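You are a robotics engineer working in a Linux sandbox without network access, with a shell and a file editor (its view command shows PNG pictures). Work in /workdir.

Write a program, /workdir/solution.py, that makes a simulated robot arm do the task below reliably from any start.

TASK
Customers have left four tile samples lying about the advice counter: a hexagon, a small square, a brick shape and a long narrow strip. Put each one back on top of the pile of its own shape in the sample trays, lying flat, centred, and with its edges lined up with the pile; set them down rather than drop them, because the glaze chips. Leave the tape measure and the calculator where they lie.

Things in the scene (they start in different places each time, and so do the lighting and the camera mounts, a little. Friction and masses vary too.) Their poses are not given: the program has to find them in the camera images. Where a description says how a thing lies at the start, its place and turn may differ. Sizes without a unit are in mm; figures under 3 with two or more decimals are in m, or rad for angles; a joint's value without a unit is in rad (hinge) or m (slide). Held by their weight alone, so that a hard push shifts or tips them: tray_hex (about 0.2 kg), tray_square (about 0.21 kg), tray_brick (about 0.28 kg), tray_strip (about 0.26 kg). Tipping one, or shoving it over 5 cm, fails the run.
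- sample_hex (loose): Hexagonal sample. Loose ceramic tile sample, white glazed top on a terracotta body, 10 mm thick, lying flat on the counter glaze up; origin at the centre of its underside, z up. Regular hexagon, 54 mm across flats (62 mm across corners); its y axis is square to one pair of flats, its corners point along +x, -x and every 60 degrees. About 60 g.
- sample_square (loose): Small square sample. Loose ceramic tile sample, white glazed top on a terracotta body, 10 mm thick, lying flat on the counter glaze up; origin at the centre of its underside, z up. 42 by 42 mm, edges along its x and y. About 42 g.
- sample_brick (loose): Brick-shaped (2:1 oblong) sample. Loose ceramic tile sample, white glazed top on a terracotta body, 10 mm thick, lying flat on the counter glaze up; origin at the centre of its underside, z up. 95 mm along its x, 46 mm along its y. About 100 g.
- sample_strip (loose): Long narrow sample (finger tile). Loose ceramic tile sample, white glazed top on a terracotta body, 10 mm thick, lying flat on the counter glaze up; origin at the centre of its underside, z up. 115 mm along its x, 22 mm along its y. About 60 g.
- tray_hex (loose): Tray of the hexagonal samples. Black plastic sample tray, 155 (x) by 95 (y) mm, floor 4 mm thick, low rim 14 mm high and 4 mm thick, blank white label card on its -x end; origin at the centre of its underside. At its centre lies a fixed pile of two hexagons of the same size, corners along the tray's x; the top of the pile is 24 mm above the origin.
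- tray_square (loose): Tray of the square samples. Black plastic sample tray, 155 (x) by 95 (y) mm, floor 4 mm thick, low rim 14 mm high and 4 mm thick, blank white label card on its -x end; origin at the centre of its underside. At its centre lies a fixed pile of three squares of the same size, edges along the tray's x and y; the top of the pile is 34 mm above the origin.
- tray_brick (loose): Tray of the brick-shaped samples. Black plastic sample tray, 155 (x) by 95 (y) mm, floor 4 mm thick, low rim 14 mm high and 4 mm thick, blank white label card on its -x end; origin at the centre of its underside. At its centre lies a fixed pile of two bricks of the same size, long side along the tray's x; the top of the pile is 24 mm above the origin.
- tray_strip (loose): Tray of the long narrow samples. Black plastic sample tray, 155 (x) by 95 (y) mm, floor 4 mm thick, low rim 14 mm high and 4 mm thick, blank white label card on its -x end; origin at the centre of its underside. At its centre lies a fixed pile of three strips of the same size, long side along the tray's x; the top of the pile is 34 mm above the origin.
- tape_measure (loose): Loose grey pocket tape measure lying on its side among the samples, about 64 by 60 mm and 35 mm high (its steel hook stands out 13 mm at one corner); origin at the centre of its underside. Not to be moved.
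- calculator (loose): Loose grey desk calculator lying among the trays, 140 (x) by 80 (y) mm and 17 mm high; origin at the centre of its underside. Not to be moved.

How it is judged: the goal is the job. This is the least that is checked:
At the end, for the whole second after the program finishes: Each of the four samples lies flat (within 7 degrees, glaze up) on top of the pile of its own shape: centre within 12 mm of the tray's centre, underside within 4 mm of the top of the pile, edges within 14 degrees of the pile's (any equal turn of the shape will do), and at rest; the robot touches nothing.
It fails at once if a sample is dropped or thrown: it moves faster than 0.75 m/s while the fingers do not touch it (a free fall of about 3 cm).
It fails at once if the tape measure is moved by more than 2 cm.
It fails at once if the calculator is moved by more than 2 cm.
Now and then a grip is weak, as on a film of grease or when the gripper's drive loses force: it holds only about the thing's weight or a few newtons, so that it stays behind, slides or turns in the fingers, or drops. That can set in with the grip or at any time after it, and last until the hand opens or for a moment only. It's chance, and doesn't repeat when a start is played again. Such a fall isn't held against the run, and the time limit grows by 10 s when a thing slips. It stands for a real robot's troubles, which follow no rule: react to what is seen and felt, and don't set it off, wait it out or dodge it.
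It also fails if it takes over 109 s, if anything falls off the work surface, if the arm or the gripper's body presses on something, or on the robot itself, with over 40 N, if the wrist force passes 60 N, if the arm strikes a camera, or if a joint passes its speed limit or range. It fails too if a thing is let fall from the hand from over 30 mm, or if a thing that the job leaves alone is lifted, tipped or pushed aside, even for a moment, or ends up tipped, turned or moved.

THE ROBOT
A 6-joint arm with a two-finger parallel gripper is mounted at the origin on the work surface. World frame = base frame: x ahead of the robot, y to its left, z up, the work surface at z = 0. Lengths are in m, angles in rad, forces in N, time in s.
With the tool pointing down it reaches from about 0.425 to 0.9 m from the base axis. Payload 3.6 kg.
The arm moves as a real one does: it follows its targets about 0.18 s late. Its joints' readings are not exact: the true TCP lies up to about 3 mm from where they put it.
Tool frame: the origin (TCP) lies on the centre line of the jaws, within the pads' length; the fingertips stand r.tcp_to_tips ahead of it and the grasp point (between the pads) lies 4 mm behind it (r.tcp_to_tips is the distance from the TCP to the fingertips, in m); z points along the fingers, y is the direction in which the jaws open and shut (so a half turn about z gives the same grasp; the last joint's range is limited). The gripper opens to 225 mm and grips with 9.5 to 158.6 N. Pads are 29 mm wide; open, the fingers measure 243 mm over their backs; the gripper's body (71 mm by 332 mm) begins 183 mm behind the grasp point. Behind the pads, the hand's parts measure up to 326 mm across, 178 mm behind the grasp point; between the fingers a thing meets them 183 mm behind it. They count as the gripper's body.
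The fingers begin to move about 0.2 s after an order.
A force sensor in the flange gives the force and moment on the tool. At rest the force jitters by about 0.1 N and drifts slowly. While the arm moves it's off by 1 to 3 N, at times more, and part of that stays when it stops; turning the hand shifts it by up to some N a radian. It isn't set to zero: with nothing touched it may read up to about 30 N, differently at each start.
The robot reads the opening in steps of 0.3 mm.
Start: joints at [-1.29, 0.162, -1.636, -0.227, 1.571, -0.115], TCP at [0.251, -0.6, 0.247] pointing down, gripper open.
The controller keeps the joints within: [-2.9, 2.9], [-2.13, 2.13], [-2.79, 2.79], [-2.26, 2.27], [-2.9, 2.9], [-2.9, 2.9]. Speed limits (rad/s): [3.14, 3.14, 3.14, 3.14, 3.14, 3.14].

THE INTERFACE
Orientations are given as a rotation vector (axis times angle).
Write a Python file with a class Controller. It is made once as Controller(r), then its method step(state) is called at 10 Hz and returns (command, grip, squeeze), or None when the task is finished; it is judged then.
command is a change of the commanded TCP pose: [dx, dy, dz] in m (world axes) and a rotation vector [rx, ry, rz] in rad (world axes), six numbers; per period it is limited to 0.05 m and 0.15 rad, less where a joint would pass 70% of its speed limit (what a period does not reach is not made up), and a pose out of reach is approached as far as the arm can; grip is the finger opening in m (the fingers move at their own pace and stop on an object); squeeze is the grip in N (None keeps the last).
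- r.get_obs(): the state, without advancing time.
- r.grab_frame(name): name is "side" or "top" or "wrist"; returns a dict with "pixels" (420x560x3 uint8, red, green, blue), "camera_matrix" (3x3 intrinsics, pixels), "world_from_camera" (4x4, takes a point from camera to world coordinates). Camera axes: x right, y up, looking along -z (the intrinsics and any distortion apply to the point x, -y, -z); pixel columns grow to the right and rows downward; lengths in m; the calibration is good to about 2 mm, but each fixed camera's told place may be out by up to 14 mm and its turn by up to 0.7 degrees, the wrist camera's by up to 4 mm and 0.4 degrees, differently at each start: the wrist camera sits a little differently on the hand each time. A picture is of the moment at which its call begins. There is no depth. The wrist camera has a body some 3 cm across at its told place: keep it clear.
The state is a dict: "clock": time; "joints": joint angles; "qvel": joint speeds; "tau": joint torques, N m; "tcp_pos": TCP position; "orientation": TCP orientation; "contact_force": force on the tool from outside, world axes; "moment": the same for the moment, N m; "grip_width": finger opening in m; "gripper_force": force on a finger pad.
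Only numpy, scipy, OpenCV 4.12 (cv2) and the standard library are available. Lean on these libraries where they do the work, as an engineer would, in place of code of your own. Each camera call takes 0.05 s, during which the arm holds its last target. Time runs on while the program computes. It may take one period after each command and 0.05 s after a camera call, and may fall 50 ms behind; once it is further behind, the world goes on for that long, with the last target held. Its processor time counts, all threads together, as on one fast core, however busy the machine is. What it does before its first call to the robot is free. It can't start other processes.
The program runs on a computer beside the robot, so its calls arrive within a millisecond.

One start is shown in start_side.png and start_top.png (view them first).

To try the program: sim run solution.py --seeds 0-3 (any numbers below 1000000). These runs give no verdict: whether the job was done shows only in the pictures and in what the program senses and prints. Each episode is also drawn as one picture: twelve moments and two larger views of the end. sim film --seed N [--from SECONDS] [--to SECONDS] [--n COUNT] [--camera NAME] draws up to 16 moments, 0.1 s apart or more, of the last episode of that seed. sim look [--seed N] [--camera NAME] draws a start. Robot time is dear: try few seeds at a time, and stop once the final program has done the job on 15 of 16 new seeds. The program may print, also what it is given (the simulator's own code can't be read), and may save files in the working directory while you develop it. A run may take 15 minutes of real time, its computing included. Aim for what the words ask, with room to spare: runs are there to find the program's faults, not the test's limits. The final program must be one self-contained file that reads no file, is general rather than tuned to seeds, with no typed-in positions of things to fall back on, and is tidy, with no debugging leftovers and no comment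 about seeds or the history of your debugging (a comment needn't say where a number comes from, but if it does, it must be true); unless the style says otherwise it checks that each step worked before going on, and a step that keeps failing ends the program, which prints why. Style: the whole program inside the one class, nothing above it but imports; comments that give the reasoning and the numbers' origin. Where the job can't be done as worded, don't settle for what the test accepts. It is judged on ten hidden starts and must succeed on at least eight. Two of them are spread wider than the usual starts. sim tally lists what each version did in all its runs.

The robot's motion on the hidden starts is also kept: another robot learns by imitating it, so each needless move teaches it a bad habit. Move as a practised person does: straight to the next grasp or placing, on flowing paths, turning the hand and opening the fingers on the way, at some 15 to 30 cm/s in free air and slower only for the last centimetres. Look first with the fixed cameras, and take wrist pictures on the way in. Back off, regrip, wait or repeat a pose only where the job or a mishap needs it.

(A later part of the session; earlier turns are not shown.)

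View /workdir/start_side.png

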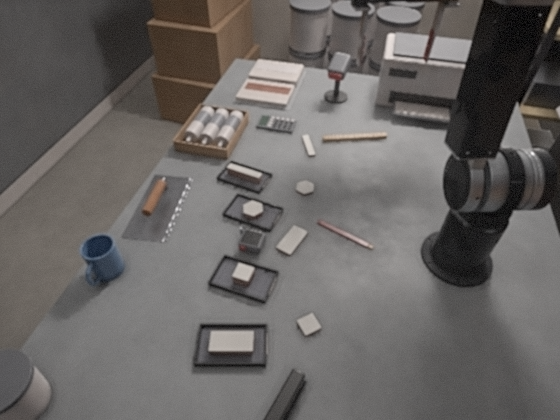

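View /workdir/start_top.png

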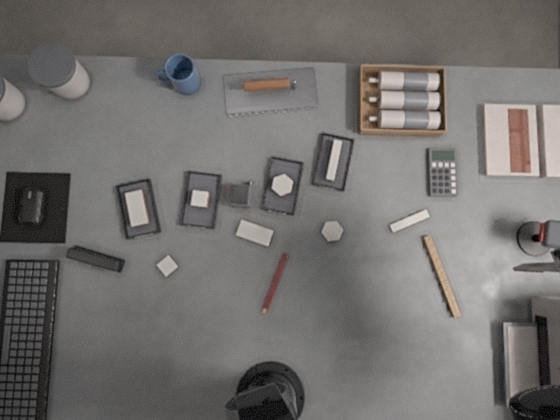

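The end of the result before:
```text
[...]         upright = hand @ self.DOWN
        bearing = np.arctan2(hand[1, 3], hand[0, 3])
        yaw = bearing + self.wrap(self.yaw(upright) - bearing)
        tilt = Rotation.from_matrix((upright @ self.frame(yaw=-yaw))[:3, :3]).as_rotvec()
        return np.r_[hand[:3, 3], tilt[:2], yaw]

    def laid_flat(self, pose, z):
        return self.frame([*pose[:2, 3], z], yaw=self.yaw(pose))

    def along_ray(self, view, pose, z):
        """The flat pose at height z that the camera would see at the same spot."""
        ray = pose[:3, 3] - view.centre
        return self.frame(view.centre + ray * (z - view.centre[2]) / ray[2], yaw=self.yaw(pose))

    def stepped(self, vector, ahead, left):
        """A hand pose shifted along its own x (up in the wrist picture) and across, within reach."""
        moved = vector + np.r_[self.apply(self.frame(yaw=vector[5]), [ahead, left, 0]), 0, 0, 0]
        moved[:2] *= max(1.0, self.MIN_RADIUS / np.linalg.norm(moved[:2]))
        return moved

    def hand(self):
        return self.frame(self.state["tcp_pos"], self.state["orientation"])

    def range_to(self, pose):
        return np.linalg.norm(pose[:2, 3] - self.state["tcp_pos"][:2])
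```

```bash
cd /workdir && wc -l solution.py && sed -n 1,330p solution.py
```

```bash
cd /workdir && sed -n 331,700p solution.py
```

```bash
cd /workdir && sed -n 701,1100p solution.py
```

```text
1080 solution.py
from itertools import permutations
from types import SimpleNamespace as Record

import cv2
import numpy as np
from scipy.optimize import least_squares
from scipy.spatial.transform import Rotation


class Controller:
    """Puts four loose tile samples back on the piles of their own shapes.

    The top camera gives the layout, to within about 3 cm. Each trip of the hand is one arch
    (rise, cross, descend, overlapping in time), whose end is corrected on the way in by fitting
    the known outlines to wrist pictures. A sample is set down by feel and then checked by eye;
    one that slips out of the fingers is looked for and picked up again.

    Units are m, rad, s and N. A tile's pose is a 4x4 frame at the centre of its glazed face.
    The hand's pose is a 4x4 frame or, for motion, the vector (x, y, z, tilt x, tilt y, yaw).
    The job is written as generators: each `yield` lets one control period pass.
    """

    class Failure(Exception):
        """A step keeps failing, so the job ends."""

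    class Dropped(Exception):
        """The sample has left the fingers."""

    # From the task: length, width, number of equal turns, height of the pile's top.
    SHAPES = {"hexagon": (0.0624, 0.054, 6, 0.024), "square": (0.042, 0.042, 4, 0.034),
              "brick": (0.095, 0.046, 2, 0.024), "strip": (0.115, 0.022, 2, 0.034)}
    THICK = 0.010
    TRAY_HALF = np.array([0.0775, 0.0475])
    TRAY_FLOOR, RIM_WIDTH, RIM_TOP = 0.004, 0.004, 0.014
    CLUTTER_TOP = 0.035     # the tape measure, the taller of the two things to leave alone
    PAD_HALF = 0.0145
    FINGER = 0.010          # 9 mm thick by the task's figures, and seen to thicken upwards

    PERIOD = 0.1
    SPEED, TURN_RATE = 0.27, 1.2    # in free air; the interface allows 1.5 rad/s
    CRUISE = 0.085          # TCP height: a held tile passes some 3 cm over a full pile (44 mm)
    MIN_RADIUS = 0.44       # the arm's reach begins at about 0.425
    # The arm is so stiff that meeting the counter at 5 mm/s gave 60 N, so the fingertips stay
    # just over the stated 3 mm error of the TCP above the tile's underside.
    TIP_GAP = 0.0033
    CREEP = 0.003           # meeting a pile at this speed gave under 10 N
    SQUEEZE = 20.0          # twenty times the heaviest sample's weight
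    TRIES = 5

    EDGE_BIAS = 0.45        # px by which a glazed face looks too large, measured in wrist pictures
    DOWN = np.diag([1.0, -1.0, -1.0, 1.0])
    # How far a fit may stray from its starting pose (x, y, z, then turns about them; 0: fixed).
    FLAT = np.array([0.01, 0.01, 0, 0, 0, 0.2])
    LEVEL = np.array([0.01, 0.01, 0.02, 0, 0, 0.2])
    FREE = np.array([0.01, 0.01, 0.02, 0.3, 0.3, 0.2])
    FAR = (8, 5, 3, 2)      # px to look for edges, round by round, when the start is rough
    IN_JAWS = np.array([0.003, 0, 0.003, 0, 0.1, 0])    # flat pads leave these three motions

    def __init__(self, r):
        cv2.setNumThreads(1)
        self.r = r
        self.shapes = {name: self.make_shape(*size) for name, size in self.SHAPES.items()}
        self.samples, self.piles = {}, {}
        self.held = None
        self.moves, self.time = [], 0.0
        self.history = []
        self.pairs, self.lag, self.twist = [], 0.003, 0.0
        self.grip, self.squeeze = None, self.SQUEEZE
        self.job = self.run()

    def step(self, state):
        self.state = state
        self.history = [*self.history[-5:], state]
        try:
            next(self.job)
        except StopIteration:
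            return None
        except self.Failure as why:
            print(f"Stopped at {state['clock']:.1f} s: {why}")
            return None
        return self.advance(), self.grip, self.squeeze

    # ------------------------------------------------------------------ the job

    def run(self):
        self.command = self.to_vector(self.hand())
        self.velocity = np.zeros(6)
        self.grip = self.state["grip_width"]
        self.calibrate_wrist()
        yield from self.survey()
        while waiting := [s for s in self.samples.values() if not s.done]:
            sample = self.next_sample(waiting)
            if sample.lost:
                yield from self.find_again(sample)
                if self.check_seated(sample):
                    continue
            sample.tries += 1
            if sample.tries > self.TRIES:
                raise self.Failure(f"the {sample.name} is not on its pile after {self.TRIES} tries")
            try:
                if (yield from self.pick(sample)):
                    yield from self.place(sample)
            except self.Dropped:
                self.note_drop(sample)
                yield
        self.add_move(self.upward(self.CRUISE - self.goal()[2]))
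        yield from self.arrive()
        print(f"All four samples are on their piles after {self.state['clock']:.1f} s.")

    def next_sample(self, waiting):
        """Mishaps first, as a stray tile may lie in the way; else the shortest empty travel."""
        strays = [s for s in waiting if s.lost or s.tries]
        if strays:
            return min(strays, key=lambda s: (s.placed, self.range_to(s.pose)))

        def empty_travel(order):
            starts = [self.command[:2]] + [self.piles[s.name].pose[:2, 3] for s in order]
            return sum(np.linalg.norm(s.pose[:2, 3] - p) for s, p in zip(order, starts))
        return min(permutations(waiting), key=empty_travel)[0]

    def pick(self, sample):
        """Go to the sample and grip it. False if it was not where it was expected."""
        grasp = self.choose_grasp(sample)
        # Where the height rests on sight alone, or a finger may meet something, feel the way.
        margin = max(0.0 if sample.level else 0.005, grasp.blocked and grasp.blocked + 0.003)
        seen = []

        def aim():
            return self.to_vector(sample.pose @ grasp.frame) + self.upward(margin)

        def observe(view):
            # A view too poor to measure by can still show that the tile has not moved.
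            seen.append(self.sight(view, sample)
                        or self.fit([view], sample.shape, sample.pose, self.FLAT).score > 0.65)
            self.sight_others(view, sample)
            return sample.range < 0.25

        # The arm swerves by some 3 mm as it starts down; in a tight spot let that die away.
        ease = 0.012 if grasp.tight else 0.0
        going_down = yield from self.arch(aim, [0.19, 0.11, 0.035], observe, ease, grasp.opening)
        if not going_down or not any(seen):
            self.brake()
            print(f"The {sample.name} is not where it was.")
            sample.lost = True
            return False
        sample.tried.append(sample.pose @ grasp.frame)
        if margin and (yield from self.feel_down(self.goal()[2] - margin, margin, 0.0)):
            self.add_move(self.upward(0.003), 0.1)
            if self.state["tcp_pos"][2] > aim()[2] - margin + 0.004:
                print(f"A finger met something before it was beside the {sample.name}.")
                sample.lost = True
                return False
        # The fingers need 0.3 s to reach the tile, in which the arm covers its last 3 mm.
        yield from self.arrive(0.003)
        self.grip, self.squeeze = grasp.width - 0.010, self.SQUEEZE
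        for _ in range(12):
            yield
            if self.state["grip_width"] < grasp.width + 0.002 and self.state["gripper_force"] > 1:
                break
        if abs(self.state["grip_width"] - grasp.width) > 0.004:
            print(f"The fingers did not close on the {sample.name}'s sides.")
            yield from self.release(grasp.opening)
            sample.lost = True
            return False
        sample.tried.pop()
        sample.origin, sample.last = sample.pose, None
        self.take_hold(sample, grasp)
        return True

    def take_hold(self, sample, grasp):
        """Note how the sample sits in the hand: the jaws have centred it and squared it up."""
        self.command[:3] = self.state["tcp_pos"]    # at rest, so any offset between them goes
        view = self.wrist_view()
        slide = (np.linalg.inv(view.hand) @ sample.pose @ grasp.frame)[:3, 3] * [1, 0, 1]
        seat = self.frame(slide) @ np.linalg.inv(grasp.frame)
        tight = self.FLAT * 0.1
        found = self.fit([self.unmasked(view)], sample.shape, view.hand @ seat, tight, (2.5, 2))
        if found.score > 0.6:
            seat = np.linalg.inv(view.hand) @ found.pose
        self.held = Record(sample=sample, seat=seat, width=grasp.width, sure=sample.level)
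        # Shut only just past the tile, so that the tips do not close far over one that slips out.
        # The pads were seen to give by 0.4 mm at 20 N and by 0.9 mm at 40 N.
        self.grip = grasp.width - 0.0022

    def place(self, sample):
        """Carry the held sample to its pile, set it down and check how it lies."""
        pile, held = self.piles[sample.name], self.held
        turn = self.choose_turn(pile, held.seat, self.command[5])[1]

        def touching():
            return self.to_vector(pile.pose @ turn @ np.linalg.inv(held.seat))

        def margin():
            # Pile contact came within 0.5 mm of the reckoned height in trials; a tile that has
            # slid can hang lower by up to its 6 mm of overlap with the pads.
            return 0.001 if held.sure else 0.006

        def aim():
            return touching() + self.upward(margin())

        def observe(view):
            self.watch_held(view)
            self.sight(view, pile)
            self.sight_others(view, pile)
            return pile.range < 0.2

        hidden = pile.range >= 0.2 and self.range_to(pile.pose) < 0.05
        if hidden or not (yield from self.arch(aim, [0.16, 0.10, 0.05], observe, 0.005)):
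            # The held tile hides the pile: stand back so that it shows ahead.
            above = np.r_[pile.pose[:2, 3], self.CRUISE, 0, 0, touching()[5]]
            yield from self.go(self.stepped(above, -0.06 - sample.shape.length / 2, 0.04))
            if not (yield from self.arch(aim, [np.inf, 0.05], observe, 0.005)):
                raise self.Failure(f"the wrist camera cannot find the {sample.name} pile")
        yield from self.feel_down(touching()[2], margin(), 0.002 if held.sure else 0.004)
        if self.state["grip_width"] < held.width - 0.001:
            # The tips have ridden up on to the tile's edges, and would drag it as they open.
            self.add_move(self.upward(0.004), 0.1)
        self.held = None
        yield from self.release(held.width + 0.022)

        expected = self.laid_flat(self.hand() @ held.seat, pile.pose[2, 3] + self.THICK)
        view = self.unmasked(self.wrist_view())
        found = self.track(view, sample.shape, expected, known=True)
        if not found or self.is_bare_pile([view], pile, found.pose):
            # The fingers' shadow can hide an edge; it is off the tile by the top of the rise.
            self.add_move(self.upward(self.CRUISE - self.goal()[2]))
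            yield from self.arrive(0.02)
            view = self.wrist_view()
            found = self.track(view, sample.shape, expected, known=True)
        sample.lost = not found or self.is_bare_pile([view], pile, found.pose)
        sample.pose, sample.level = (found.pose if found else expected), True
        if not self.check_seated(sample):
            pile.range, pile.last = np.inf, None    # whatever went wrong may have nudged the tray

    def check_seated(self, sample):
        """Done if on top of its pile within 4 mm and 3.5 degrees: over twice the eye's error."""
        offset = np.linalg.inv(self.piles[sample.name].pose) @ sample.pose
        off_centre = np.linalg.norm(offset[:2, 3])
        askew = abs(self.wrap(self.yaw(offset), sample.shape.turn))
        on_top = not sample.lost and sample.level and abs(offset[2, 3] - self.THICK) < 0.002
        sample.done = on_top and off_centre < 0.004 and askew < np.radians(3.5)
        sample.placed |= sample.done
        if on_top:
            print(f"The {sample.name} lies on its pile, {off_centre * 1000:.1f} mm off centre and "
                  f"{np.degrees(askew):.1f} degrees askew.")
        return sample.done

    def is_bare_pile(self, views, pile, pose):
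        """Whether a match is the pile itself, which must not be gripped: the tray would come too.

        Nothing else can lie level at its height so near its place. Height is told by size, which
        was good to 4 mm in trials; a sample on the pile is 10 mm higher.
        """
        if np.linalg.norm((pose - pile.pose)[:2, 3]) > 0.03 or pose[2, 2] < np.cos(0.2):
            return False
        sized = self.fit(views, pile.shape, self.laid_flat(pose, pose[2, 3]), self.LEVEL)
        return sized.score > 0.6 and -0.007 < (sized.pose - pile.pose)[2, 3] < self.THICK / 2

    def release(self, opening):
        """Open the fingers until they are clear of the tile (1 s at most)."""
        self.grip = opening
        for _ in range(10):
            yield
            if self.state["grip_width"] > opening - 0.015 and self.state["gripper_force"] < 1:
                return

    def feel_down(self, expected, above, below):
        """Creep from `above` the expected height to `below` it; True if stopped by contact."""
        creeping = False
        for _ in range(160):
            if not creeping and self.time_left() < 0.15:
                creeping = True
                depth = self.goal()[2] - (expected - below)
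                self.add_move(self.upward(-depth), depth / self.CREEP + 0.1, ramp=0.1)
            self.check_hold()
            height = self.state["tcp_pos"][2] - expected
            # The sensor drifts, so only a rise counts. It is off by up to 3 N while the arm
            # moves fast, and by some 0.3 N while it creeps.
            *before, now = (state["contact_force"][2] for state in self.history)
            push = now - np.median(before)
            if push > (1.3 if height < above + 0.0005 else 6.0):
                # The target is ahead of the arm: take it back to where the arm has stopped.
                self.moves.clear()
                self.add_move(self.upward(self.state["tcp_pos"][2] - self.command[2]), 0.1)
                return True
            if creeping and not self.moves and height < 0.001 - below:
                break
            yield
        return False

    # ------------------------------------------------------------------ slips

    def check_hold(self):
        """Fingers that have closed in and feel nothing have lost the tile."""
        if self.held:
            force = self.state["gripper_force"]
            if self.state["grip_width"] < self.held.width - 0.0013 and force < 2:
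                raise self.Dropped
            if force < 0.7 * self.SQUEEZE:
                self.squeeze = 2 * self.SQUEEZE     # the grip is fading: ask for more

    def watch_held(self, view):
        """Follow the tile if it has slid or tipped between the pads."""
        held, view = self.held, self.unmasked(view)
        shape, before = held.sample.shape, view.hand @ held.seat
        # Against another white tile the two outlines cannot be told apart.
        behind = self.along_ray(view, before, 0.03)
        if any(tile is not held.sample and np.linalg.norm((tile.pose - behind)[:2, 3])
               < 0.6 * (tile.shape.length + shape.length) for tile in self.tiles()):
            return
        unmoved = self.fit([view], shape, before, self.IN_JAWS, reaches=())
        found = self.fit([view], shape, before, self.IN_JAWS, (6, 3, 2), view.hand[:3, :3])
        if found.score > max(0.75, unmoved.score + 0.2):
            print(f"The {held.sample.name} has shifted in the fingers.")
            held.seat, held.sure = np.linalg.inv(view.hand) @ found.pose, False
        elif found.score < 0.35:
            if self.state["gripper_force"] < 1:
                raise self.Dropped
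            held.sure = False

    def note_drop(self, sample):
        """Stop short of the fallen tile, and put in doubt whatever it may have hit."""
        print(f"The {sample.name} slipped out at {self.state['clock']:.1f} s.")
        sample.pose = self.laid_flat(self.hand() @ self.held.seat, self.THICK)
        self.grip = self.held.width + 0.006
        sample.lost, self.held = True, None
        self.brake()
        for tile in self.tiles():
            if self.range_to(tile.pose) < 0.11:
                tile.range, tile.last = np.inf, None
```

```text
        for other in self.samples.values():
            if other.done and np.isinf(other.range):
                other.done, other.lost = False, True

    def find_again(self, sample):
        """Look down on where the sample should be, and work out how it lies now."""
        shape, views, found = sample.shape, [], None
        way_back = (sample.origin - sample.pose)[:2, 3]
        # Stand back a little, so that the spot shows beyond the fingertips. The further
        # standpoints give a second view for depth, then retrace the way that the tile came.
        for retrace, back, side, height, radius in (
                (0.0, 0.04, 0.0, 0.10, 0.11), (0.0, 0.07, 0.08, 0.10, 0.13),
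                (0.0, 0.07, -0.07, 0.12, 0.16), (0.4, 0.02, 0.0, 0.22, 0.25),
                (1.0, 0.05, 0.05, 0.14, 0.2), (1.0, 0.05, -0.05, 0.10, 0.13)):
            spot = found.pose[:2, 3] if found else sample.pose[:2, 3] + retrace * way_back
            above = np.r_[spot, height, 0, 0, self.command[5]]
            yield from self.go(self.stepped(above, -back, side), shape.width + 0.04)
            view = self.wrist_view()
            self.sight_others(view, sample)
            fresh = self.find_stray(view, sample, spot, radius)
            if not fresh:
                continue
            joint = found and max((self.fit([*views, view], shape, match.pose, self.FREE, self.FAR)
                                   for match in (found, fresh)), key=lambda fit: fit.score)
            if (joint and joint.score > max(0.75, fresh.score - 0.15)
                    and not self.is_bare_pile([*views, view], self.piles[sample.name], joint.pose)):
                views, found = [*views, view], joint
            else:
                views, found = [view], fresh
            flat = self.settled(views, sample, found)
            if flat or len(views) > 1:
                sample.pose, sample.level = (flat or found).pose, bool(flat)
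                sample.views, sample.lost, sample.range = views, False, 0.0
                sample.mapped = sample.mapped if sample.error is not None else None
                return
        raise self.Failure(f"the {sample.name} is not to be seen, glaze up, near where it fell")

    def find_stray(self, view, sample, spot, radius):
        """The best white match near the spot, at any height and slant, that is not the pile."""
        shape, pile = sample.shape, self.piles[sample.name]
        counter = np.median(view.grey[::8, ::8][view.clear[::8, ::8] > 0])
        starts = [pose for z in (self.THICK, shape.pile + self.THICK)
                  for pose in self.search(view, shape, np.r_[spot, z], radius, shape.yaws, 4)]
        matches = []
        for start in starts:
            inside = self.read(view.grey, self.project(view, self.apply(start, shape.face))[None])
            if np.median(inside) < 0.9 * counter:       # a tray's floor, a shadow, terracotta
                continue
            # A tile that leans on a rim or a pile needs a leaning start.
            for lean in ([0, 0, 0], [0, 0.3, 0], [0, -0.3, 0], [0.3, 0, 0], [-0.3, 0, 0]):
                found = self.fit([view], shape, start @ self.frame(rotvec=lean), self.FREE, self.FAR)
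                if (found.score < 0.75 or found.visible < 0.65 or found.pose[2, 2] < np.cos(0.6)
                        or not -0.005 < found.pose[2, 3] < 0.065):
                    continue
                if self.is_bare_pile([view], pile, found.pose):
                    break
                matches.append(found)
                if found.score > 0.9:
                    break
        # A match right on the pile could still be the pile, so one elsewhere comes first.
        return max(matches, default=None, key=lambda fit: fit.score - 0.15 * (
            np.linalg.norm((fit.pose - pile.pose)[:2, 3]) < 0.01))

    def settled(self, views, sample, found):
        """The fit with the tile flat on what lies under it, if the pictures agree with that."""
        shape = sample.shape
        top = self.known_height(self.apply(found.pose, shape.face), sample).max() + self.THICK
        corners = self.apply(found.pose, shape.corners)
        if np.ptp(corners[:, 2]) > 0.006 or abs(found.pose[2, 3] - top) > 0.005:
            return None
        flat = self.fit(views, shape, self.laid_flat(found.pose, top), self.FLAT)
        return flat if flat.score > max(0.7, found.score - 0.12) else None

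    # ------------------------------------------------------------------ choosing grasps

    def choose_grasp(self, sample):
        """The grasp with room for both fingers that needs the least turning of the hand."""
        shape, pile = sample.shape, self.piles[sample.name]
        depth = self.THICK - self.TIP_GAP - self.r.tcp_to_tips
        options = []
        for side, normal in enumerate(shape.side_normals):
            width = 2 * normal @ shape.corners[side]
            long_side = shape.side_lengths[side] > 0.08
            slides = (0.0, -0.015, 0.015, -0.03, 0.03) if long_side else (0.0,)
            for slide in slides:
                frame = (self.frame(yaw=np.arctan2(normal[1], normal[0]) + np.pi / 2)
                         @ self.frame([slide, 0, -depth]) @ self.DOWN)
                hand = sample.pose @ frame
                goal = self.to_vector(hand)
                # Costs are in rad of turning. A grip across the length, off the middle or
                # with one finger lower than the other is a last resort.
                cost = (self.turning_cost(goal, self.command[5])
                        + self.choose_turn(pile, np.linalg.inv(frame), goal[5])[0]
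                        + 6 * (width > 0.08) + 120 * abs(slide) + 15 * abs(hand[2, 1]))
                # One that has just failed, from either side, goes to the back of the queue.
                cost += 100 * sum(np.linalg.norm((old - hand)[:3, 3]) < 0.008
                                  and abs(old[:3, 1] @ hand[:3, 1]) > 0.95 for old in sample.tried)
                for gap, tight in ((0.008, False), (0.0045, True)):
                    crowded = np.mean(self.under_fingers(sample, hand, width, gap, 0.004) > 0)
                    blocked = max(self.under_fingers(sample, hand, width, gap, 0.0).max(), 0.0)
                    options.append(Record(
                        frame=frame, width=width, opening=width + 2 * gap, tight=tight,
                        blocked=blocked, cost=cost + 2 * tight + 60 * crowded + 40 * (blocked > 0)))
        return min(options, key=lambda option: option.cost)

    def choose_turn(self, pile, seat, yaw):
        """(cost, frame on the pile's top) for the equal turn of the shape that suits best."""
        frames = [self.frame([0, 0, self.THICK], yaw=angle)
                  for angle in np.arange(0, 2 * np.pi - 0.01, pile.shape.turn)]
        costs = [self.turning_cost(self.to_vector(pile.pose @ f @ np.linalg.inv(seat)), yaw)
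                 for f in frames]
        return min(costs), frames[int(np.argmin(costs))]

    def turning_cost(self, goal, yaw):
        """The last joint is near 0 when the hand's x points away from the base; there the wrist
        camera also looks towards the trays. 2.5 rad keeps inside the joint's range of 2.9."""
        joint = abs(goal[5] - np.arctan2(goal[1], goal[0]))
        return abs(goal[5] - yaw) + 0.6 * joint + 100 * (joint > 2.5)

    def under_fingers(self, sample, hand, width, gap, spare):
        """How far the ground stands above the fingertips, all over their way down and in."""
        across = width / 2 + np.linspace(0.003, gap + self.FINGER + spare, 9)
        x, y = np.meshgrid(np.linspace(-1, 1, 13) * (self.PAD_HALF + spare), np.r_[across, -across])
        tips = self.apply(hand, np.c_[x.ravel(), y.ravel(), np.full(x.size, self.r.tcp_to_tips)])
        on_map = tips[:, :2] - self.map_error(sample.pose)
        cells = np.rint((on_map - self.clutter.origin) / self.clutter.cell).astype(int)
        cells = np.clip(cells, 0, np.array(self.clutter.mask.shape[::-1]) - 1)
        clutter = self.clutter.mask[cells[:, 1], cells[:, 0]] * self.CLUTTER_TOP
        return np.maximum(self.known_height(tips, sample), clutter) - tips[:, 2]

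    def known_height(self, points, but):
        """Height, under each point, of the trays, the piles and the samples other than `but`."""
        height = np.zeros(len(points))
        for pile in self.piles.values():
            local = self.apply(np.linalg.inv(pile.pose @ pile.tray), points)
            inside = (self.TRAY_HALF - np.abs(local[:, :2])).min(axis=1)
            tray = np.where(inside > self.RIM_WIDTH, self.TRAY_FLOOR, self.RIM_TOP)
            height = np.maximum(height, tray * (inside > 0))
        for tile in self.tiles():
            if tile is not but:
                local = self.apply(np.linalg.inv(tile.pose), points)
                beyond = np.sum((local[:, None] - tile.shape.corners) * tile.shape.side_normals, 2)
                height = np.maximum(height, tile.pose[2, 3] * (beyond.max(axis=1) < 0))
        return height

    # ------------------------------------------------------------------ motion

    def arch(self, aim, ranges, observe, ease, opening=None):
        """Rise, cross and start down to aim(), taking a wrist picture at each of the ranges.

        observe(view) may change aim() and says whether the target is known well enough to go
        down on. The last `ease` of the descent is slow. Returns True with the descent under
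        way, or False, still at cruising height.
        """
        level = np.array([1, 1, 0, 1, 1, 1])
        yield from self.lift_off(self.CRUISE)
        risen = self.time + self.time_left()
        self.grip = opening or self.grip
        change = (aim() - self.goal()) * level + self.upward(self.CRUISE - self.goal()[2])
        across = crossed = self.time + self.add_move(change)
        ranges, ready, descending = list(ranges), False, False
        next_look = np.inf
        while not descending or (ranges and self.time < across + 0.2):
            self.check_hold()
            # From right above, open fingers show the target but a held tile hides it.
            if not ready and self.time > crossed + (0.0 if self.held else 0.8):
                return False
            distance = np.linalg.norm(aim()[:2] - self.state["tcp_pos"][:2])
            if (ranges and distance < ranges[0]) or (not ready and self.time > next_look):
                ranges, next_look = [r for r in ranges if r < distance], self.time + 0.15
                ready = observe(self.wrist_view()) or ready
                change = (aim() - self.goal()) * (1 if descending else level)
                if np.abs(change).max() > 1e-5:
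                    duration = max(self.timing(change)[0], across - self.time - 0.2)
                    across = max(across, self.time + self.add_move(change, duration))
            # Begun 0.55 s before the crossing ends, the descent is within 7 mm of the vertical
            # by the time the fingertips are as low as the tape measure. The shorter one to a
            # pile begins later: the elbow sticks if it has to reverse in the slow last part.
            begin = max(risen, across - (0.33 if self.held else 0.55))
            fingers_set = not opening or abs(self.state["grip_width"] - opening) < 0.04
            if ready and fingers_set and not descending and self.time > begin:
                descending = True
                drop = self.upward(aim()[2] + ease - self.goal()[2])
                duration = self.add_move(drop, self.timing(drop)[0] + 0.1)
                if ease:
                    self.add_move(self.upward(-ease), 0.3 + 40 * ease, delay=duration - 0.25)
            yield
        return True

    def lift_off(self, height):
        """Start up to a height, and wait until sideways motion can blend in safely."""
        start = self.state["tcp_pos"][2]
        if self.goal()[2] < height - 0.001:
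            self.add_move(self.upward(height - self.goal()[2]))
        # A crossing starts so gently that the rise gains another 3 cm within its first 1 cm.
        while self.moves and self.command[2] < min(start + 0.025, self.CRUISE - 0.01):
            self.check_hold()
            yield

    def go(self, target, opening=None):
        """Move to a pose in free air and wait until the arm is there."""
        yield from self.lift_off(target[2])
        self.grip = opening or self.grip
        self.add_move(target - self.goal())
        yield from self.arrive(0.01)

    def arrive(self, within=0.002):
        """Wait until the plan has run out and the arm, which lags, has caught up (1 s at most)."""
        while self.moves:
            self.check_hold()
            yield
        for _ in range(10):
            if np.linalg.norm(self.state["tcp_pos"] - self.command[:3]) < within:
                return
            yield
        self.command[:3] = self.state["tcp_pos"]    # out of reach: go on from where it stopped

    def timing(self, change):
        """(duration, ramp) of a move: up to 0.5 s to gather speed, less for a short one."""
        steady = max(np.linalg.norm(change[:3]) / self.SPEED,
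                     np.linalg.norm(change[3:]) / self.TURN_RATE)
        ramp = np.clip(np.sqrt(0.4 * steady), 0.15, 0.5)
        return max(steady, ramp) + ramp, ramp

    def add_move(self, change, duration=None, ramp=None, delay=0.0):
        """Plan a smooth move and give its duration. Moves add up, so they blend into a curve."""
        natural, natural_ramp = self.timing(change)
        duration = duration or natural
        ramp = ramp or min(natural_ramp * duration / natural, duration / 2)
        # A straight line may cut inside the arm's reach; bow it outwards just enough.
        start, bow = self.goal()[:2], np.zeros(6)
        share = np.linspace(0.1, 0.9, 9)
        line = start + share[:, None] * change[:2]
        allowed = min(self.MIN_RADIUS, np.linalg.norm(start), np.linalg.norm(start + change[:2]))
        short = np.max((allowed - np.linalg.norm(line, axis=1)) / (4 * share * (1 - share)))
        if short > 0.002:
            bow[:2] = short * line[4] / np.linalg.norm(line[4])
        self.moves.append(Record(start=self.time + delay, duration=duration, ramp=ramp,
                                 change=change, bow=bow))
        return duration

    def brake(self):
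        """Give up the plan: run out of speed in 0.2 s, as the second half of a short move does."""
        coast = 0.2 * self.velocity
        coast[2] = max(coast[2], 0.0)
        self.moves = [Record(start=self.time - 0.2, duration=0.4, ramp=0.2, change=coast,
                             bow=np.zeros(6))]
        # On the way down the target is up to 3 cm below the arm: snatch it back above.
        behind = self.state["tcp_pos"][2] - self.command[2]
        if behind > 0 and self.command[2] < self.CRUISE - 0.005:
            self.add_move(self.upward(behind + 0.010), 0.1)

    @staticmethod
    def covered(move, time):
        """Displacement of a move by the given time; its speed rises and falls as a half cosine."""
        def run_up(t):
            t = max(t, 0.0)
            if t >= move.ramp:
                return t - move.ramp / 2
            return t / 2 - move.ramp / (2 * np.pi) * np.sin(np.pi * t / move.ramp)
        steady = move.duration - move.ramp
        share = (run_up(time - move.start) - run_up(time - move.start - steady)) / steady
        return share * move.change + 4 * share * (1 - share) * move.bow

    def goal(self):
        """Where the moves under way will end."""
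        return self.command + sum(m.change - self.covered(m, self.time) for m in self.moves)

    def time_left(self):
        return max((m.start + m.duration - self.time for m in self.moves), default=0.0)

    def advance(self):
        """One period of the moves under way, as a command for the robot."""
        then = self.time + self.PERIOD
        change = sum((self.covered(m, then) - self.covered(m, self.time) for m in self.moves),
                     np.zeros(6))
        turn = self.attitude(self.command + change) * self.attitude(self.command).inv()
        self.command, self.velocity, self.time = self.command + change, change / self.PERIOD, then
        self.moves = [m for m in self.moves if m.start + m.duration > then + 1e-6]
        return np.r_[change[:3], turn.as_rotvec()]

    # ------------------------------------------------------------------ the scene

    def survey(self):
        """Find each shape's pile and sample with the top camera; the side one fills any gap."""
        for camera in ("top", "side", "top", "side"):
            view = self.make_view(self.r.grab_frame(camera))
            for name in self.shapes:
                if name not in self.samples:
                    self.survey_shape(view, name, on_map=camera == "top")
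            if camera == "top":
                top = view
            if len(self.tiles()) == 2 * len(self.shapes):
                self.clutter = self.map_clutter(top)
                return
            yield
        missing = ([f"{name} sample" for name in self.shapes if name not in self.samples]
                   + [f"{name} pile" for name in self.shapes if name not in self.piles])
        raise self.Failure("the fixed cameras do not show the " + ", ".join(missing))

    def survey_shape(self, view, name, on_map):
        """Of the matches within the arm's reach, the pile is the one that has a rim round it."""
        shape = self.shapes[name]
        starts = [pose for pose in self.search(view, shape, [0.52, 0, 0.02], (0.36, 0.68),
                                               shape.yaws, 10)
                  if 0.34 < np.linalg.norm(pose[:2, 3]) < 0.93]

        def fits_at(z):
            fits = [self.fit([view], shape, self.along_ray(view, pose, z), self.FLAT)
                    for pose in starts]
            for fit in fits:
                fit.rim, fit.tray = self.find_rim(view, shape, fit.pose)
            return fits

        def tile(pose, **extras):
            # mapped: its pose by the top camera; error: the wrist camera's first word on that;
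            # range: from how far the wrist camera last saw it; last: that sighting, uncorrected;
            # level: it lies flat at a known height.
            return Record(name=name, shape=shape, pose=pose, mapped=pose if on_map else None,
                          error=None, range=np.inf, last=None, level=True, **extras)

        if name not in self.piles:
            stacked = [fit for fit in fits_at(shape.pile) if fit.rim > 0.45 and fit.score > 0.6]
            if not stacked:
                return
            pile = max(stacked, key=lambda fit: fit.score + fit.rim / 2)
            self.piles[name] = tile(pile.pose, tray=pile.tray)
        # In trial pictures piles showed over 0.8 of a rim and loose samples under 0.35.
        loose = [fit for fit in fits_at(self.THICK) if fit.score > 0.7 and fit.rim < 0.6
                 and np.linalg.norm((fit.pose - self.piles[name].pose)[:2, 3]) > 0.055]
        if loose:
            pose = max(loose, key=lambda fit: fit.score - fit.rim / 2).pose
            # origin: where it was last picked up; tried: grasps that failed; placed: was done once.
            self.samples[name] = tile(pose, origin=pose, done=False, placed=False, lost=False,
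                                      tries=0, tried=[], views=[])

    def find_rim(self, view, shape, pose):
        """(share of a tray's rim that shows as a dark line round the pose, the tray's turn)."""
        rim = self.make_shape(*(2 * self.TRAY_HALF - self.RIM_WIDTH), 2, 0)
        across = np.array([-0.012, -0.004, -0.002, 0, 0.002, 0.004, 0.012])
        probes = rim.points[:, None] + across[:, None] * rim.normals[:, None]
        options = []
        for angle in np.arange(0, np.pi - 0.01, shape.turn):
            tray = self.frame([0, 0, self.RIM_TOP - pose[2, 3]], yaw=angle)
            grey = self.read(view.grey, self.project(view, self.apply(pose @ tray, probes)))
            dark = grey[:, 1:-1].min(axis=1) < 0.82 * grey[:, -1]
            options.append((dark @ rim.weights, tray))
        return max(options, key=lambda option: option[0])

    def map_clutter(self, view):
        """Mask of whatever else stands out from the counter, in brightness or in colour."""
        clutter = Record(origin=np.array([0.1, -0.75]), cell=0.0025)
        plan = self.rectify(view, view.pixels, clutter.origin, self.THICK, clutter.cell, (340, 600))
        plan = cv2.GaussianBlur(plan, (0, 0), 0.8)
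        # A median over 15 cm takes out the things and keeps the slow changes of the lighting.
        counter = cv2.medianBlur(plan, 61).astype(np.float32)
        contrast = np.abs(plan - counter).max(axis=2) / (counter.mean(axis=2) + 1)
        sharp = cv2.morphologyEx(plan, cv2.MORPH_GRADIENT, np.ones((3, 3))).max(axis=2)
        sharp = cv2.dilate((sharp > 0.13 * counter.mean(axis=2)).astype(np.uint8), np.ones((3, 3)))
        mask = ((contrast > 0.13) & (sharp > 0)).astype(np.uint8)
        mask = cv2.morphologyEx(mask, cv2.MORPH_CLOSE, np.ones((7, 7)))
        # Samples and trays are reckoned from their poses, so rub them out with 8 mm to spare.
        # What is left of their shadows lies within 25 mm of them, which no real thing does.
        tray = self.make_shape(*(2 * self.TRAY_HALF), 2, 0)
        outlines = ([self.apply(s.pose, s.shape.corners) for s in self.samples.values()]
                    + [self.apply(p.pose @ p.tray, tray.corners) for p in self.piles.values()])
        outside = np.ones_like(mask)
        for outline in outlines:
            cells = np.rint((outline[:, :2] - clutter.origin) / clutter.cell).astype(np.int32)
            cv2.fillConvexPoly(outside, cells, 0)
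```

```text
        distance = cv2.distanceTransform(outside, cv2.DIST_L2, 5) * clutter.cell
        mask[distance < 0.008] = 0
        clutter.mask = np.zeros_like(mask)
        for contour in cv2.findContours(mask, cv2.RETR_EXTERNAL, cv2.CHAIN_APPROX_NONE)[0]:
            if distance[contour[:, 0, 1], contour[:, 0, 0]].max() > 0.025:
                cv2.drawContours(clutter.mask, [contour], 0, 1, cv2.FILLED)
        return clutter

    def tiles(self):
        return [*self.samples.values(), *self.piles.values()]

    def map_error(self, pose):
        """The fixed camera's error near a pose, from the tiles that the wrist camera has seen."""
        known = [tile for tile in self.tiles() if tile.error is not None]
        if not known:
            return np.zeros(2)
        weights = [1 / (np.sum((t.mapped - pose)[:2, 3] ** 2) + 0.002) ** 2 for t in known]
        return np.average([tile.error for tile in known], axis=0, weights=weights)

    def sight(self, view, tile):
        """Update a tile's pose from a wrist picture; False if it is not seen well."""
        if tile.level:
            found = self.track(view, tile.shape, tile.pose, known=np.isfinite(tile.range))
        else:
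            found = self.fit(tile.views + [view], tile.shape, tile.pose, self.FREE)
            found = found if found.score > 0.65 else None
        if not found:
            return False
        tile.pose = self.corrected(view, tile, found.pose) if tile.level else found.pose
        tile.range = self.range_to(tile.pose)
        if tile.mapped is not None and tile.error is None:
            tile.error = (tile.pose - tile.mapped)[:2, 3]
            for other in self.tiles():
                if other.mapped is not None and other.error is None:
                    other.pose = self.frame([*self.map_error(other.mapped), 0]) @ other.mapped
        return True

    def corrected(self, view, tile, pose):
        """A sighted pose without two errors that are learnt from seeing the same tiles again.

        A blurred picture lags (by 0 to 13 ms in trials), which shifts things along the camera's
        path; and the hand is twisted against its reading (by 7 to 19 mrad), which shifts them
        round it. Each is worth up to 3 mm on the way in.
        """
        x, y = (pose - view.hand)[:2, 3]
        around = np.array([-y, x])
        causes = np.c_[view.velocity + view.spin * around, around]
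        if tile.last and np.linalg.norm(pose[:2, 3] - tile.last.at) < 0.008:
            self.pairs.append(np.c_[causes - tile.last.causes, pose[:2, 3] - tile.last.at])
            # Sightings are good to about 0.5 mm; the two last rows hold what was known before.
            rows = np.vstack([*self.pairs, [0.07, 0, 0.07 * 0.003], [0, 0.03, 0]])
            self.lag, self.twist = np.linalg.lstsq(rows[:, :2], rows[:, 2])[0]
        tile.last = Record(at=pose[:2, 3], causes=causes)
        return self.frame([*(pose[:2, 3] - causes @ [self.lag, self.twist]), pose[2, 3]],
                          yaw=self.yaw(pose) - self.lag * view.spin)

    def sight_others(self, view, target):
        """Improve on the untouched samples and bare piles of which this is the closest view."""
        moved = [s for s in self.samples.values() if s.tries or s.lost]
        lying = [s for s in moved if not self.held or s is not self.held.sample]
        for tile in self.tiles():
            covered = any(np.linalg.norm((s.pose - tile.pose)[:2, 3]) < 0.09 for s in lying)
            if (not covered and all(tile is not other for other in [target, *moved])
                    and self.range_to(tile.pose) < min(tile.range, 0.3)):
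                self.sight(view, tile)

    # ------------------------------------------------------------------ pictures

    def calibrate_wrist(self):
        """Correct the wrist camera's told place (out by up to 4 mm) from the red pads it sees."""
        shot = self.r.grab_frame("wrist")
        self.told_mount = np.linalg.inv(self.hand()) @ shot["world_from_camera"]
        pixels = shot["pixels"].astype(np.float32)
        red = cv2.GaussianBlur(pixels[..., 0] - pixels[..., 1], (0, 0), 0.7)
        # The red faces as measured in wrist pictures: 26.4 mm wide and 3 mm thick, from some
        # 10 cm behind the TCP to 4.5 mm ahead of it. Rows: point, outward normal, tangent.
        half, rows = self.state["grip_width"] / 2, []
        for sign in (-1, 1):
            rows += [([x, sign * half, 0.0045], [0, 0, 1], [1, 0, 0])
                     for x in np.linspace(-0.009, 0.009, 10)]
            for z in np.linspace(-0.085, -0.005, 20):
                rows += [([-0.0132, sign * half, z], [-1, 0, 0], [0, 0, 1]),
                         ([0.0132, sign * (half + 0.003), z], [1, 0, 0], [0, 0, 1])]
        points, normals, tangents = np.array(rows, float).transpose(1, 0, 2)

        def seen_from(shift):
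            return self.camera(shot["camera_matrix"], self.frame(shift) @ self.told_mount)

        shift = np.zeros(3)
        for reach in (9, 4, 2.5):
            edge = self.find_edges(seen_from(shift), red, points, normals, tangents, reach)
            result = least_squares(
                lambda s: np.sum((self.project(seen_from(s), points) - edge.at) * edge.normals, 1),
                shift, loss="soft_l1", f_scale=0.5, x_scale=0.001)
            shift = result.x
        trusted = np.median(np.abs(result.fun)) < 1 and np.linalg.norm(shift) < 0.010
        self.mount = self.frame(shift * trusted) @ self.told_mount

    def wrist_view(self):
        """A wrist picture, with the hand and what it holds masked out."""
        shot = self.r.grab_frame("wrist")
        hand = shot["world_from_camera"] @ np.linalg.inv(self.told_mount)
        view = self.make_view({**shot, "world_from_camera": hand @ self.mount})
        view.hand = hand
        then, now = self.history[-2:]
        took = now["clock"] - then["clock"]
        turned = Rotation.from_rotvec(now["orientation"]) * Rotation.from_rotvec(then["orientation"]).inv()
        view.velocity = (now["tcp_pos"] - then["tcp_pos"])[:2] / took
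        view.spin = turned.as_rotvec()[2] / took
        # A pixel is about 1 mm here, and edges stray by about half of the blur's lag.
        view.play += 500 * max(self.lag, 0) * (np.linalg.norm(view.velocity) + 0.1 * abs(view.spin))
        view.clear[325:] = 0    # the gripper's body fills the rows below
        half = self.state["grip_width"] / 2
        # In the pictures a finger thickens from 9 mm at its tip to some 24 mm at its root.
        solids = [[[x, sign * (half + y), z] for x in (-self.PAD_HALF, self.PAD_HALF)
                   for z, back in ((self.r.tcp_to_tips, 0.009), (-0.18, 0.024)) for y in (0, back)]
                  for sign in (-1, 1)]
        if self.held:
            corners = self.held.sample.shape.corners
            solids.append(self.apply(self.held.seat, np.r_[corners, corners - [0, 0, self.THICK]]))
        for solid in solids:
            hull = cv2.convexHull(np.rint(self.project(view, self.apply(hand, solid))).astype(np.int32))
            cv2.fillConvexPoly(view.clear, hull, 0)
            cv2.polylines(view.clear, [hull], True, 0, 6)
        return view

    def make_view(self, shot):
        view = self.camera(shot["camera_matrix"], shot["world_from_camera"])
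        view.pixels = shot["pixels"]
        # Leaving out red sets the white glaze off best from the terracotta sides.
        green_blue = cv2.transform(view.pixels.astype(np.float32), np.array([[0, 0.5, 0.5]]))
        view.grey = cv2.GaussianBlur(green_blue, (0, 0), 0.6)
        view.clear = np.zeros(view.grey.shape, np.uint8)
        view.clear[3:-3, 3:-3] = 1
        view.play = 0.85    # px by which a true edge may miss the fitted outline
        return view

    def camera(self, intrinsics, pose):
        return Record(matrix=intrinsics @ np.linalg.inv(pose @ self.DOWN)[:3], centre=pose[:3, 3],
                      focal=intrinsics[0, 0])

    @staticmethod
    def unmasked(view):
        """The same picture, for looking at a tile that lies between the fingers."""
        return Record(**{**vars(view), "clear": np.ones_like(view.clear)})

    def track(self, view, shape, pose, known):
        """Fit of a flat tile near its expected pose, or None.

        With a side hidden, the rim of a tray can pass for a tile's edge. So several starts
        compete, and the less of the outline shows, the better it must fit (in trials true part
        views scored over 0.9). A `known` pose is overruled by a whole outline only.
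        """
        expected = self.project(view, self.apply(pose, shape.points))
        if self.read(view.clear, expected[None])[0] @ shape.weights < 0.4:
            return None
        # The fixed camera may be out by 14 mm and by 0.7 degrees at 1.2 m: 3 cm in all.
        yaws = self.yaw(pose) + np.array([0, -0.05, 0.05])
        fits = [self.fit([view], shape, start, self.FLAT)
                for start in [pose, *self.search(view, shape, pose[:3, 3], 0.034, yaws, 2)]]
        needed = [0.4, 0.9, 0.9] if known else [0.6] * 3
        usable = [fit for fit, share in zip(fits, needed) if fit.pinned and fit.visible > share]
        best = max(usable, key=lambda fit: fit.score, default=None)
        if best and best.score > np.interp(best.visible, [0.8, 0.95], [0.88, 0.75]):
            return best
        return None

    def search(self, view, shape, centre, half, yaws, count):
        """The `count` best flat poses about a centre, by the fall in brightness across each side.

        Relative falls are used, and capped, so that shade, glare and black rims change little;
        a bright inside counts too, which sets a tile above the floor of a tray.
        """
        cell = max(0.002, (view.centre[2] - centre[2]) / view.focal)
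        nx, ny = 2 * np.ceil(np.broadcast_to(half, 2) / cell).astype(int) + 1
        border = int(shape.length * 0.56 / cell) + 2
        first = np.array(centre[:2]) - np.array([nx - 1, ny - 1]) / 2 * cell
        grid = (first - border * cell, centre[2], cell, (nx + 2 * border, ny + 2 * border))
        plan = np.log(self.rectify(view, view.grey, *grid) + 10)
        gx, gy = (cv2.Sobel(plan, cv2.CV_32F, dx, 1 - dx, scale=0.25) for dx in (1, 0))
        hidden = self.rectify(view, view.clear, *grid) == 0
        plan[hidden] = plan.max() - 0.2
        best, best_yaw = np.zeros((ny, nx), np.float32), np.zeros((ny, nx), np.float32)
        for yaw in yaws:
            turn = self.frame(yaw=yaw)
            probes = np.rint(self.apply(turn, shape.probes)[..., :2] / cell).astype(int) + border
            total = np.zeros_like(best)
            for x, y in border + (probes[:, ::2] - border).reshape(-1, 2) * 3 // 4:
                total += plan[y:y + ny, x:x + nx]
            total *= 0.2
            for (ax, ay, _), side in zip(self.apply(turn, shape.side_normals), probes):
                fall = cv2.addWeighted(gx, -ax, gy, -ay, 0)
                np.copyto(fall, 0.1, where=hidden)      # neither for nor against
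                fall = cv2.blur(np.clip(fall, 0, 0.2, out=fall), (2, 2))
                for x, y in side:
                    total += fall[y:y + ny, x:x + nx]
            best_yaw[total > best] = yaw
            np.maximum(best, total, out=best)
        poses = []
        for _ in range(count):
            _, peak, _, (x, y) = cv2.minMaxLoc(best)
            if peak <= 0:
                break
            poses.append(self.frame([*(first + np.array([x, y]) * cell), centre[2]],
                                    yaw=float(best_yaw[y, x])))
            cv2.circle(best, (x, y), int(0.01 / cell), 0, -1)
        return poses

    def fit(self, views, shape, pose, leeway, reaches=(5, 3, 2), axes=None):
        """Fit a tile's outline to the edges in the pictures, looking `reaches` px either side.

        `leeway` applies along `axes` (the tile's own by default). The score is the share of the
        visible outline that has an edge on it; `pinned` says that these edges fix both x and y.
        """
        free = leeway > 0
        pivot = self.frame(pose[:3, 3])
        pivot[:3, :3] = pose[:3, :3] if axes is None else axes
        from_pivot = np.linalg.inv(pivot) @ pose

        def moved(x):
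            change = np.zeros(6)
            change[free] = x * leeway[free]
            return pivot @ self.frame(change[:3], change[3:]) @ from_pivot

        def residuals(x, edges):
            points = self.apply(moved(x), shape.points)
            misses = [(np.sum((self.project(view, points) - edge.at) * edge.normals, 1)
                       + self.EDGE_BIAS)[edge.good] for view, edge in zip(views, edges)]
            return np.concatenate([*misses, x])

        x = np.zeros(free.sum())
        for reach in reaches:
            edges = [self.tile_edges(view, shape, moved(x), reach) for view in views]
            x = least_squares(residuals, x, args=(edges,), loss="soft_l1", f_scale=0.4,
                              max_nfev=5).x
        scores, visible = [], []
        for view in views:
            edge = self.tile_edges(view, shape, moved(x), 2)
            agree = edge.good * np.exp(-0.5 * ((edge.offset - self.EDGE_BIAS) / view.play) ** 2)
            agree[self.edge_within(view, shape, moved(x), edge)] = 0
            visible.append(edge.visible @ shape.weights)
            scores.append(agree @ shape.weights / max(visible[-1], 0.3))
        spread = np.linalg.eigvalsh((edge.normals.T * agree) @ edge.normals)
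        return Record(pose=moved(x), score=np.mean(scores), visible=min(visible),
                      pinned=spread[0] > 3)

    def tile_edges(self, view, shape, pose, reach):
        turn = pose[:3, :3].T
        edge = self.find_edges(view, view.grey, self.apply(pose, shape.points),
                               shape.normals @ turn, shape.tangents @ turn, reach)
        edge.visible = self.read(view.clear, edge.at[None])[0] > 0
        # A tile's edge stands clear of the noise and has glaze inside it, if shaded to half.
        edge.good = (edge.visible & (edge.fall > 0.05 * edge.level)
                     & (edge.level > 0.5 * np.percentile(edge.level, 80)))
        return edge

    def edge_within(self, view, shape, pose, edge):
        """Outline points with another sharp edge up to 2 cm inside: a rim beyond the tile."""
        inward = shape.points[:, None] - np.arange(4, 20)[:, None] * 0.001 * shape.normals[:, None]
        at = self.project(view, self.apply(pose, inward))
        grey, clear = self.read(view.grey, at), self.read(view.clear, at)
        rise = ((grey[:, 2:] - grey[:, :-2]) * clear[:, :-2]).max(axis=1)
        return rise > np.maximum(0.6 * edge.fall, 0.22 * grey.max(axis=1))

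    def find_edges(self, view, image, points, normals, tangents, reach):
        """For each point of an outline, the steepest outward fall of the image within reach."""
        at = self.project(view, points)
        along = self.project(view, points + 0.001 * tangents) - at
        out = along[:, ::-1] * [-1, 1] / np.linalg.norm(along, axis=1, keepdims=True)
        out *= np.sign(np.sum(out * (self.project(view, points + 0.001 * normals) - at), 1))[:, None]
        steps = np.arange(-reach - 1.5, reach + 1.6, 0.5)
        profile = self.read(image, at[:, None] + steps[:, None] * out[:, None])
        fall, steps = profile[:, :-4] - profile[:, 4:], steps[2:-2]
        # Of two like edges take the nearer; a parabola then places it between the steps.
        peak = np.argmax(fall[:, 1:-1] * (1 - 0.4 * (steps[1:-1] / reach) ** 2), axis=1) + 1
        rows = np.arange(len(peak))
        before, top, after = (fall[rows, peak + k] for k in (-1, 0, 1))
        vertex = 0.5 * (after - before) / np.maximum(2 * top - before - after, 1e-3)
        offset = steps[peak] + 0.5 * np.clip(vertex, -1, 1)
        return Record(at=at + offset[:, None] * out, normals=out, offset=offset, fall=top,
                      level=profile[rows, peak])

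    @staticmethod
    def rectify(view, image, origin, z, cell, size):
        """The picture redrawn as a plan of the level plane at height z (columns x, rows y)."""
        plane = np.array([[cell, 0, origin[0]], [0, cell, origin[1]], [0, 0, z], [0, 0, 1]])
        return cv2.warpPerspective(image, view.matrix @ plane, tuple(map(int, size)),
                                   flags=cv2.INTER_LINEAR | cv2.WARP_INVERSE_MAP)

    @staticmethod
    def read(image, at):
        return cv2.remap(image, at.astype(np.float32), None, cv2.INTER_LINEAR)

    @staticmethod
    def project(view, points):
        seen = points @ view.matrix[:, :3].T + view.matrix[:, 3]
        return seen[..., :2] / seen[..., 2:]

    # ------------------------------------------------------------------ geometry

    @staticmethod
    def make_shape(length, width, turns, pile):
        """An outline, with points every 5 mm for fitting and six to a side for searching."""
        if turns == 6:
            angles = np.arange(6) * np.pi / 3
            corners = np.c_[np.cos(angles), np.sin(angles), np.zeros(6)] * length / 2
        else:
            corners = np.array([[1, -1, 0], [1, 1, 0], [-1, 1, 0], [-1, -1, 0]]) * [length, width, 0] / 2
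        sides = np.roll(corners, -1, axis=0) - corners
        lengths = np.linalg.norm(sides, axis=1)
        tangents = sides / lengths[:, None]
        normals = np.cross(tangents, [0, 0, 1])
        counts = np.maximum(5, lengths / 0.005).astype(int)
        points = [corner + np.linspace(0.004, size - 0.004, count)[:, None] * tangent
                  for corner, size, count, tangent in zip(corners, lengths, counts, tangents)]
        turn = 2 * np.pi / turns
        return Record(length=length, width=width, turn=turn, pile=pile, corners=corners,
                      side_normals=normals, side_lengths=lengths, points=np.vstack(points),
                      normals=np.repeat(normals, counts, 0), tangents=np.repeat(tangents, counts, 0),
                      face=np.vstack([corners * 0.15, *(np.vstack(points) * s for s in (0.5, 0.85))]),
                      # Sides count alike, however short, or a ruler would pass for the strip.
                      weights=np.repeat(1 / counts / len(counts), counts),
                      probes=corners[:, None] + np.linspace(0.15, 0.85, 6)[:, None] * sides[:, None],
                      # From one trial turn to the next the corners move by 4 mm.
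                      yaws=np.arange(0, turn, 0.008 / length))

    @staticmethod
    def frame(position=(0, 0, 0), rotvec=None, yaw=0.0):
        pose = np.eye(4)
        pose[:3, :3] = cv2.Rodrigues(np.array([0, 0, yaw] if rotvec is None else rotvec, float))[0]
        pose[:3, 3] = position
        return pose

    @staticmethod
    def apply(pose, points):
        return np.asarray(points) @ pose[:3, :3].T + pose[:3, 3]

    @staticmethod
    def yaw(pose):
        return np.arctan2(pose[1, 0] - pose[0, 1], pose[0, 0] + pose[1, 1])

    @staticmethod
    def wrap(angle, period=2 * np.pi):
        return (angle + period / 2) % period - period / 2

    @staticmethod
    def upward(height):
        return np.array([0, 0, height, 0, 0, 0], float)

    @staticmethod
    def attitude(vector):
        return Rotation.from_rotvec([*vector[3:5], 0]) * Rotation.from_rotvec([0, 0, vector[5]])

    def to_vector(self, hand):
        """A hand frame as a vector, its yaw within half a turn of the bearing from the base."""
        upright = hand @ self.DOWN
        bearing = np.arctan2(hand[1, 3], hand[0, 3])
        yaw = bearing + self.wrap(self.yaw(upright) - bearing)
        tilt = Rotation.from_matrix((upright @ self.frame(yaw=-yaw))[:3, :3]).as_rotvec()
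        return np.r_[hand[:3, 3], tilt[:2], yaw]

    def laid_flat(self, pose, z):
        return self.frame([*pose[:2, 3], z], yaw=self.yaw(pose))

    def along_ray(self, view, pose, z):
        """The flat pose at height z that the camera would see at the same spot."""
        ray = pose[:3, 3] - view.centre
        return self.frame(view.centre + ray * (z - view.centre[2]) / ray[2], yaw=self.yaw(pose))

    def stepped(self, vector, ahead, left):
        """A hand pose shifted along its own x (up in the wrist picture) and across, within reach."""
        moved = vector + np.r_[self.apply(self.frame(yaw=vector[5]), [ahead, left, 0]), 0, 0, 0]
        moved[:2] *= max(1.0, self.MIN_RADIUS / np.linalg.norm(moved[:2]))
        return moved

    def hand(self):
        return self.frame(self.state["tcp_pos"], self.state["orientation"])

    def range_to(self, pose):
        return np.linalg.norm(pose[:2, 3] - self.state["tcp_pos"][:2])
```

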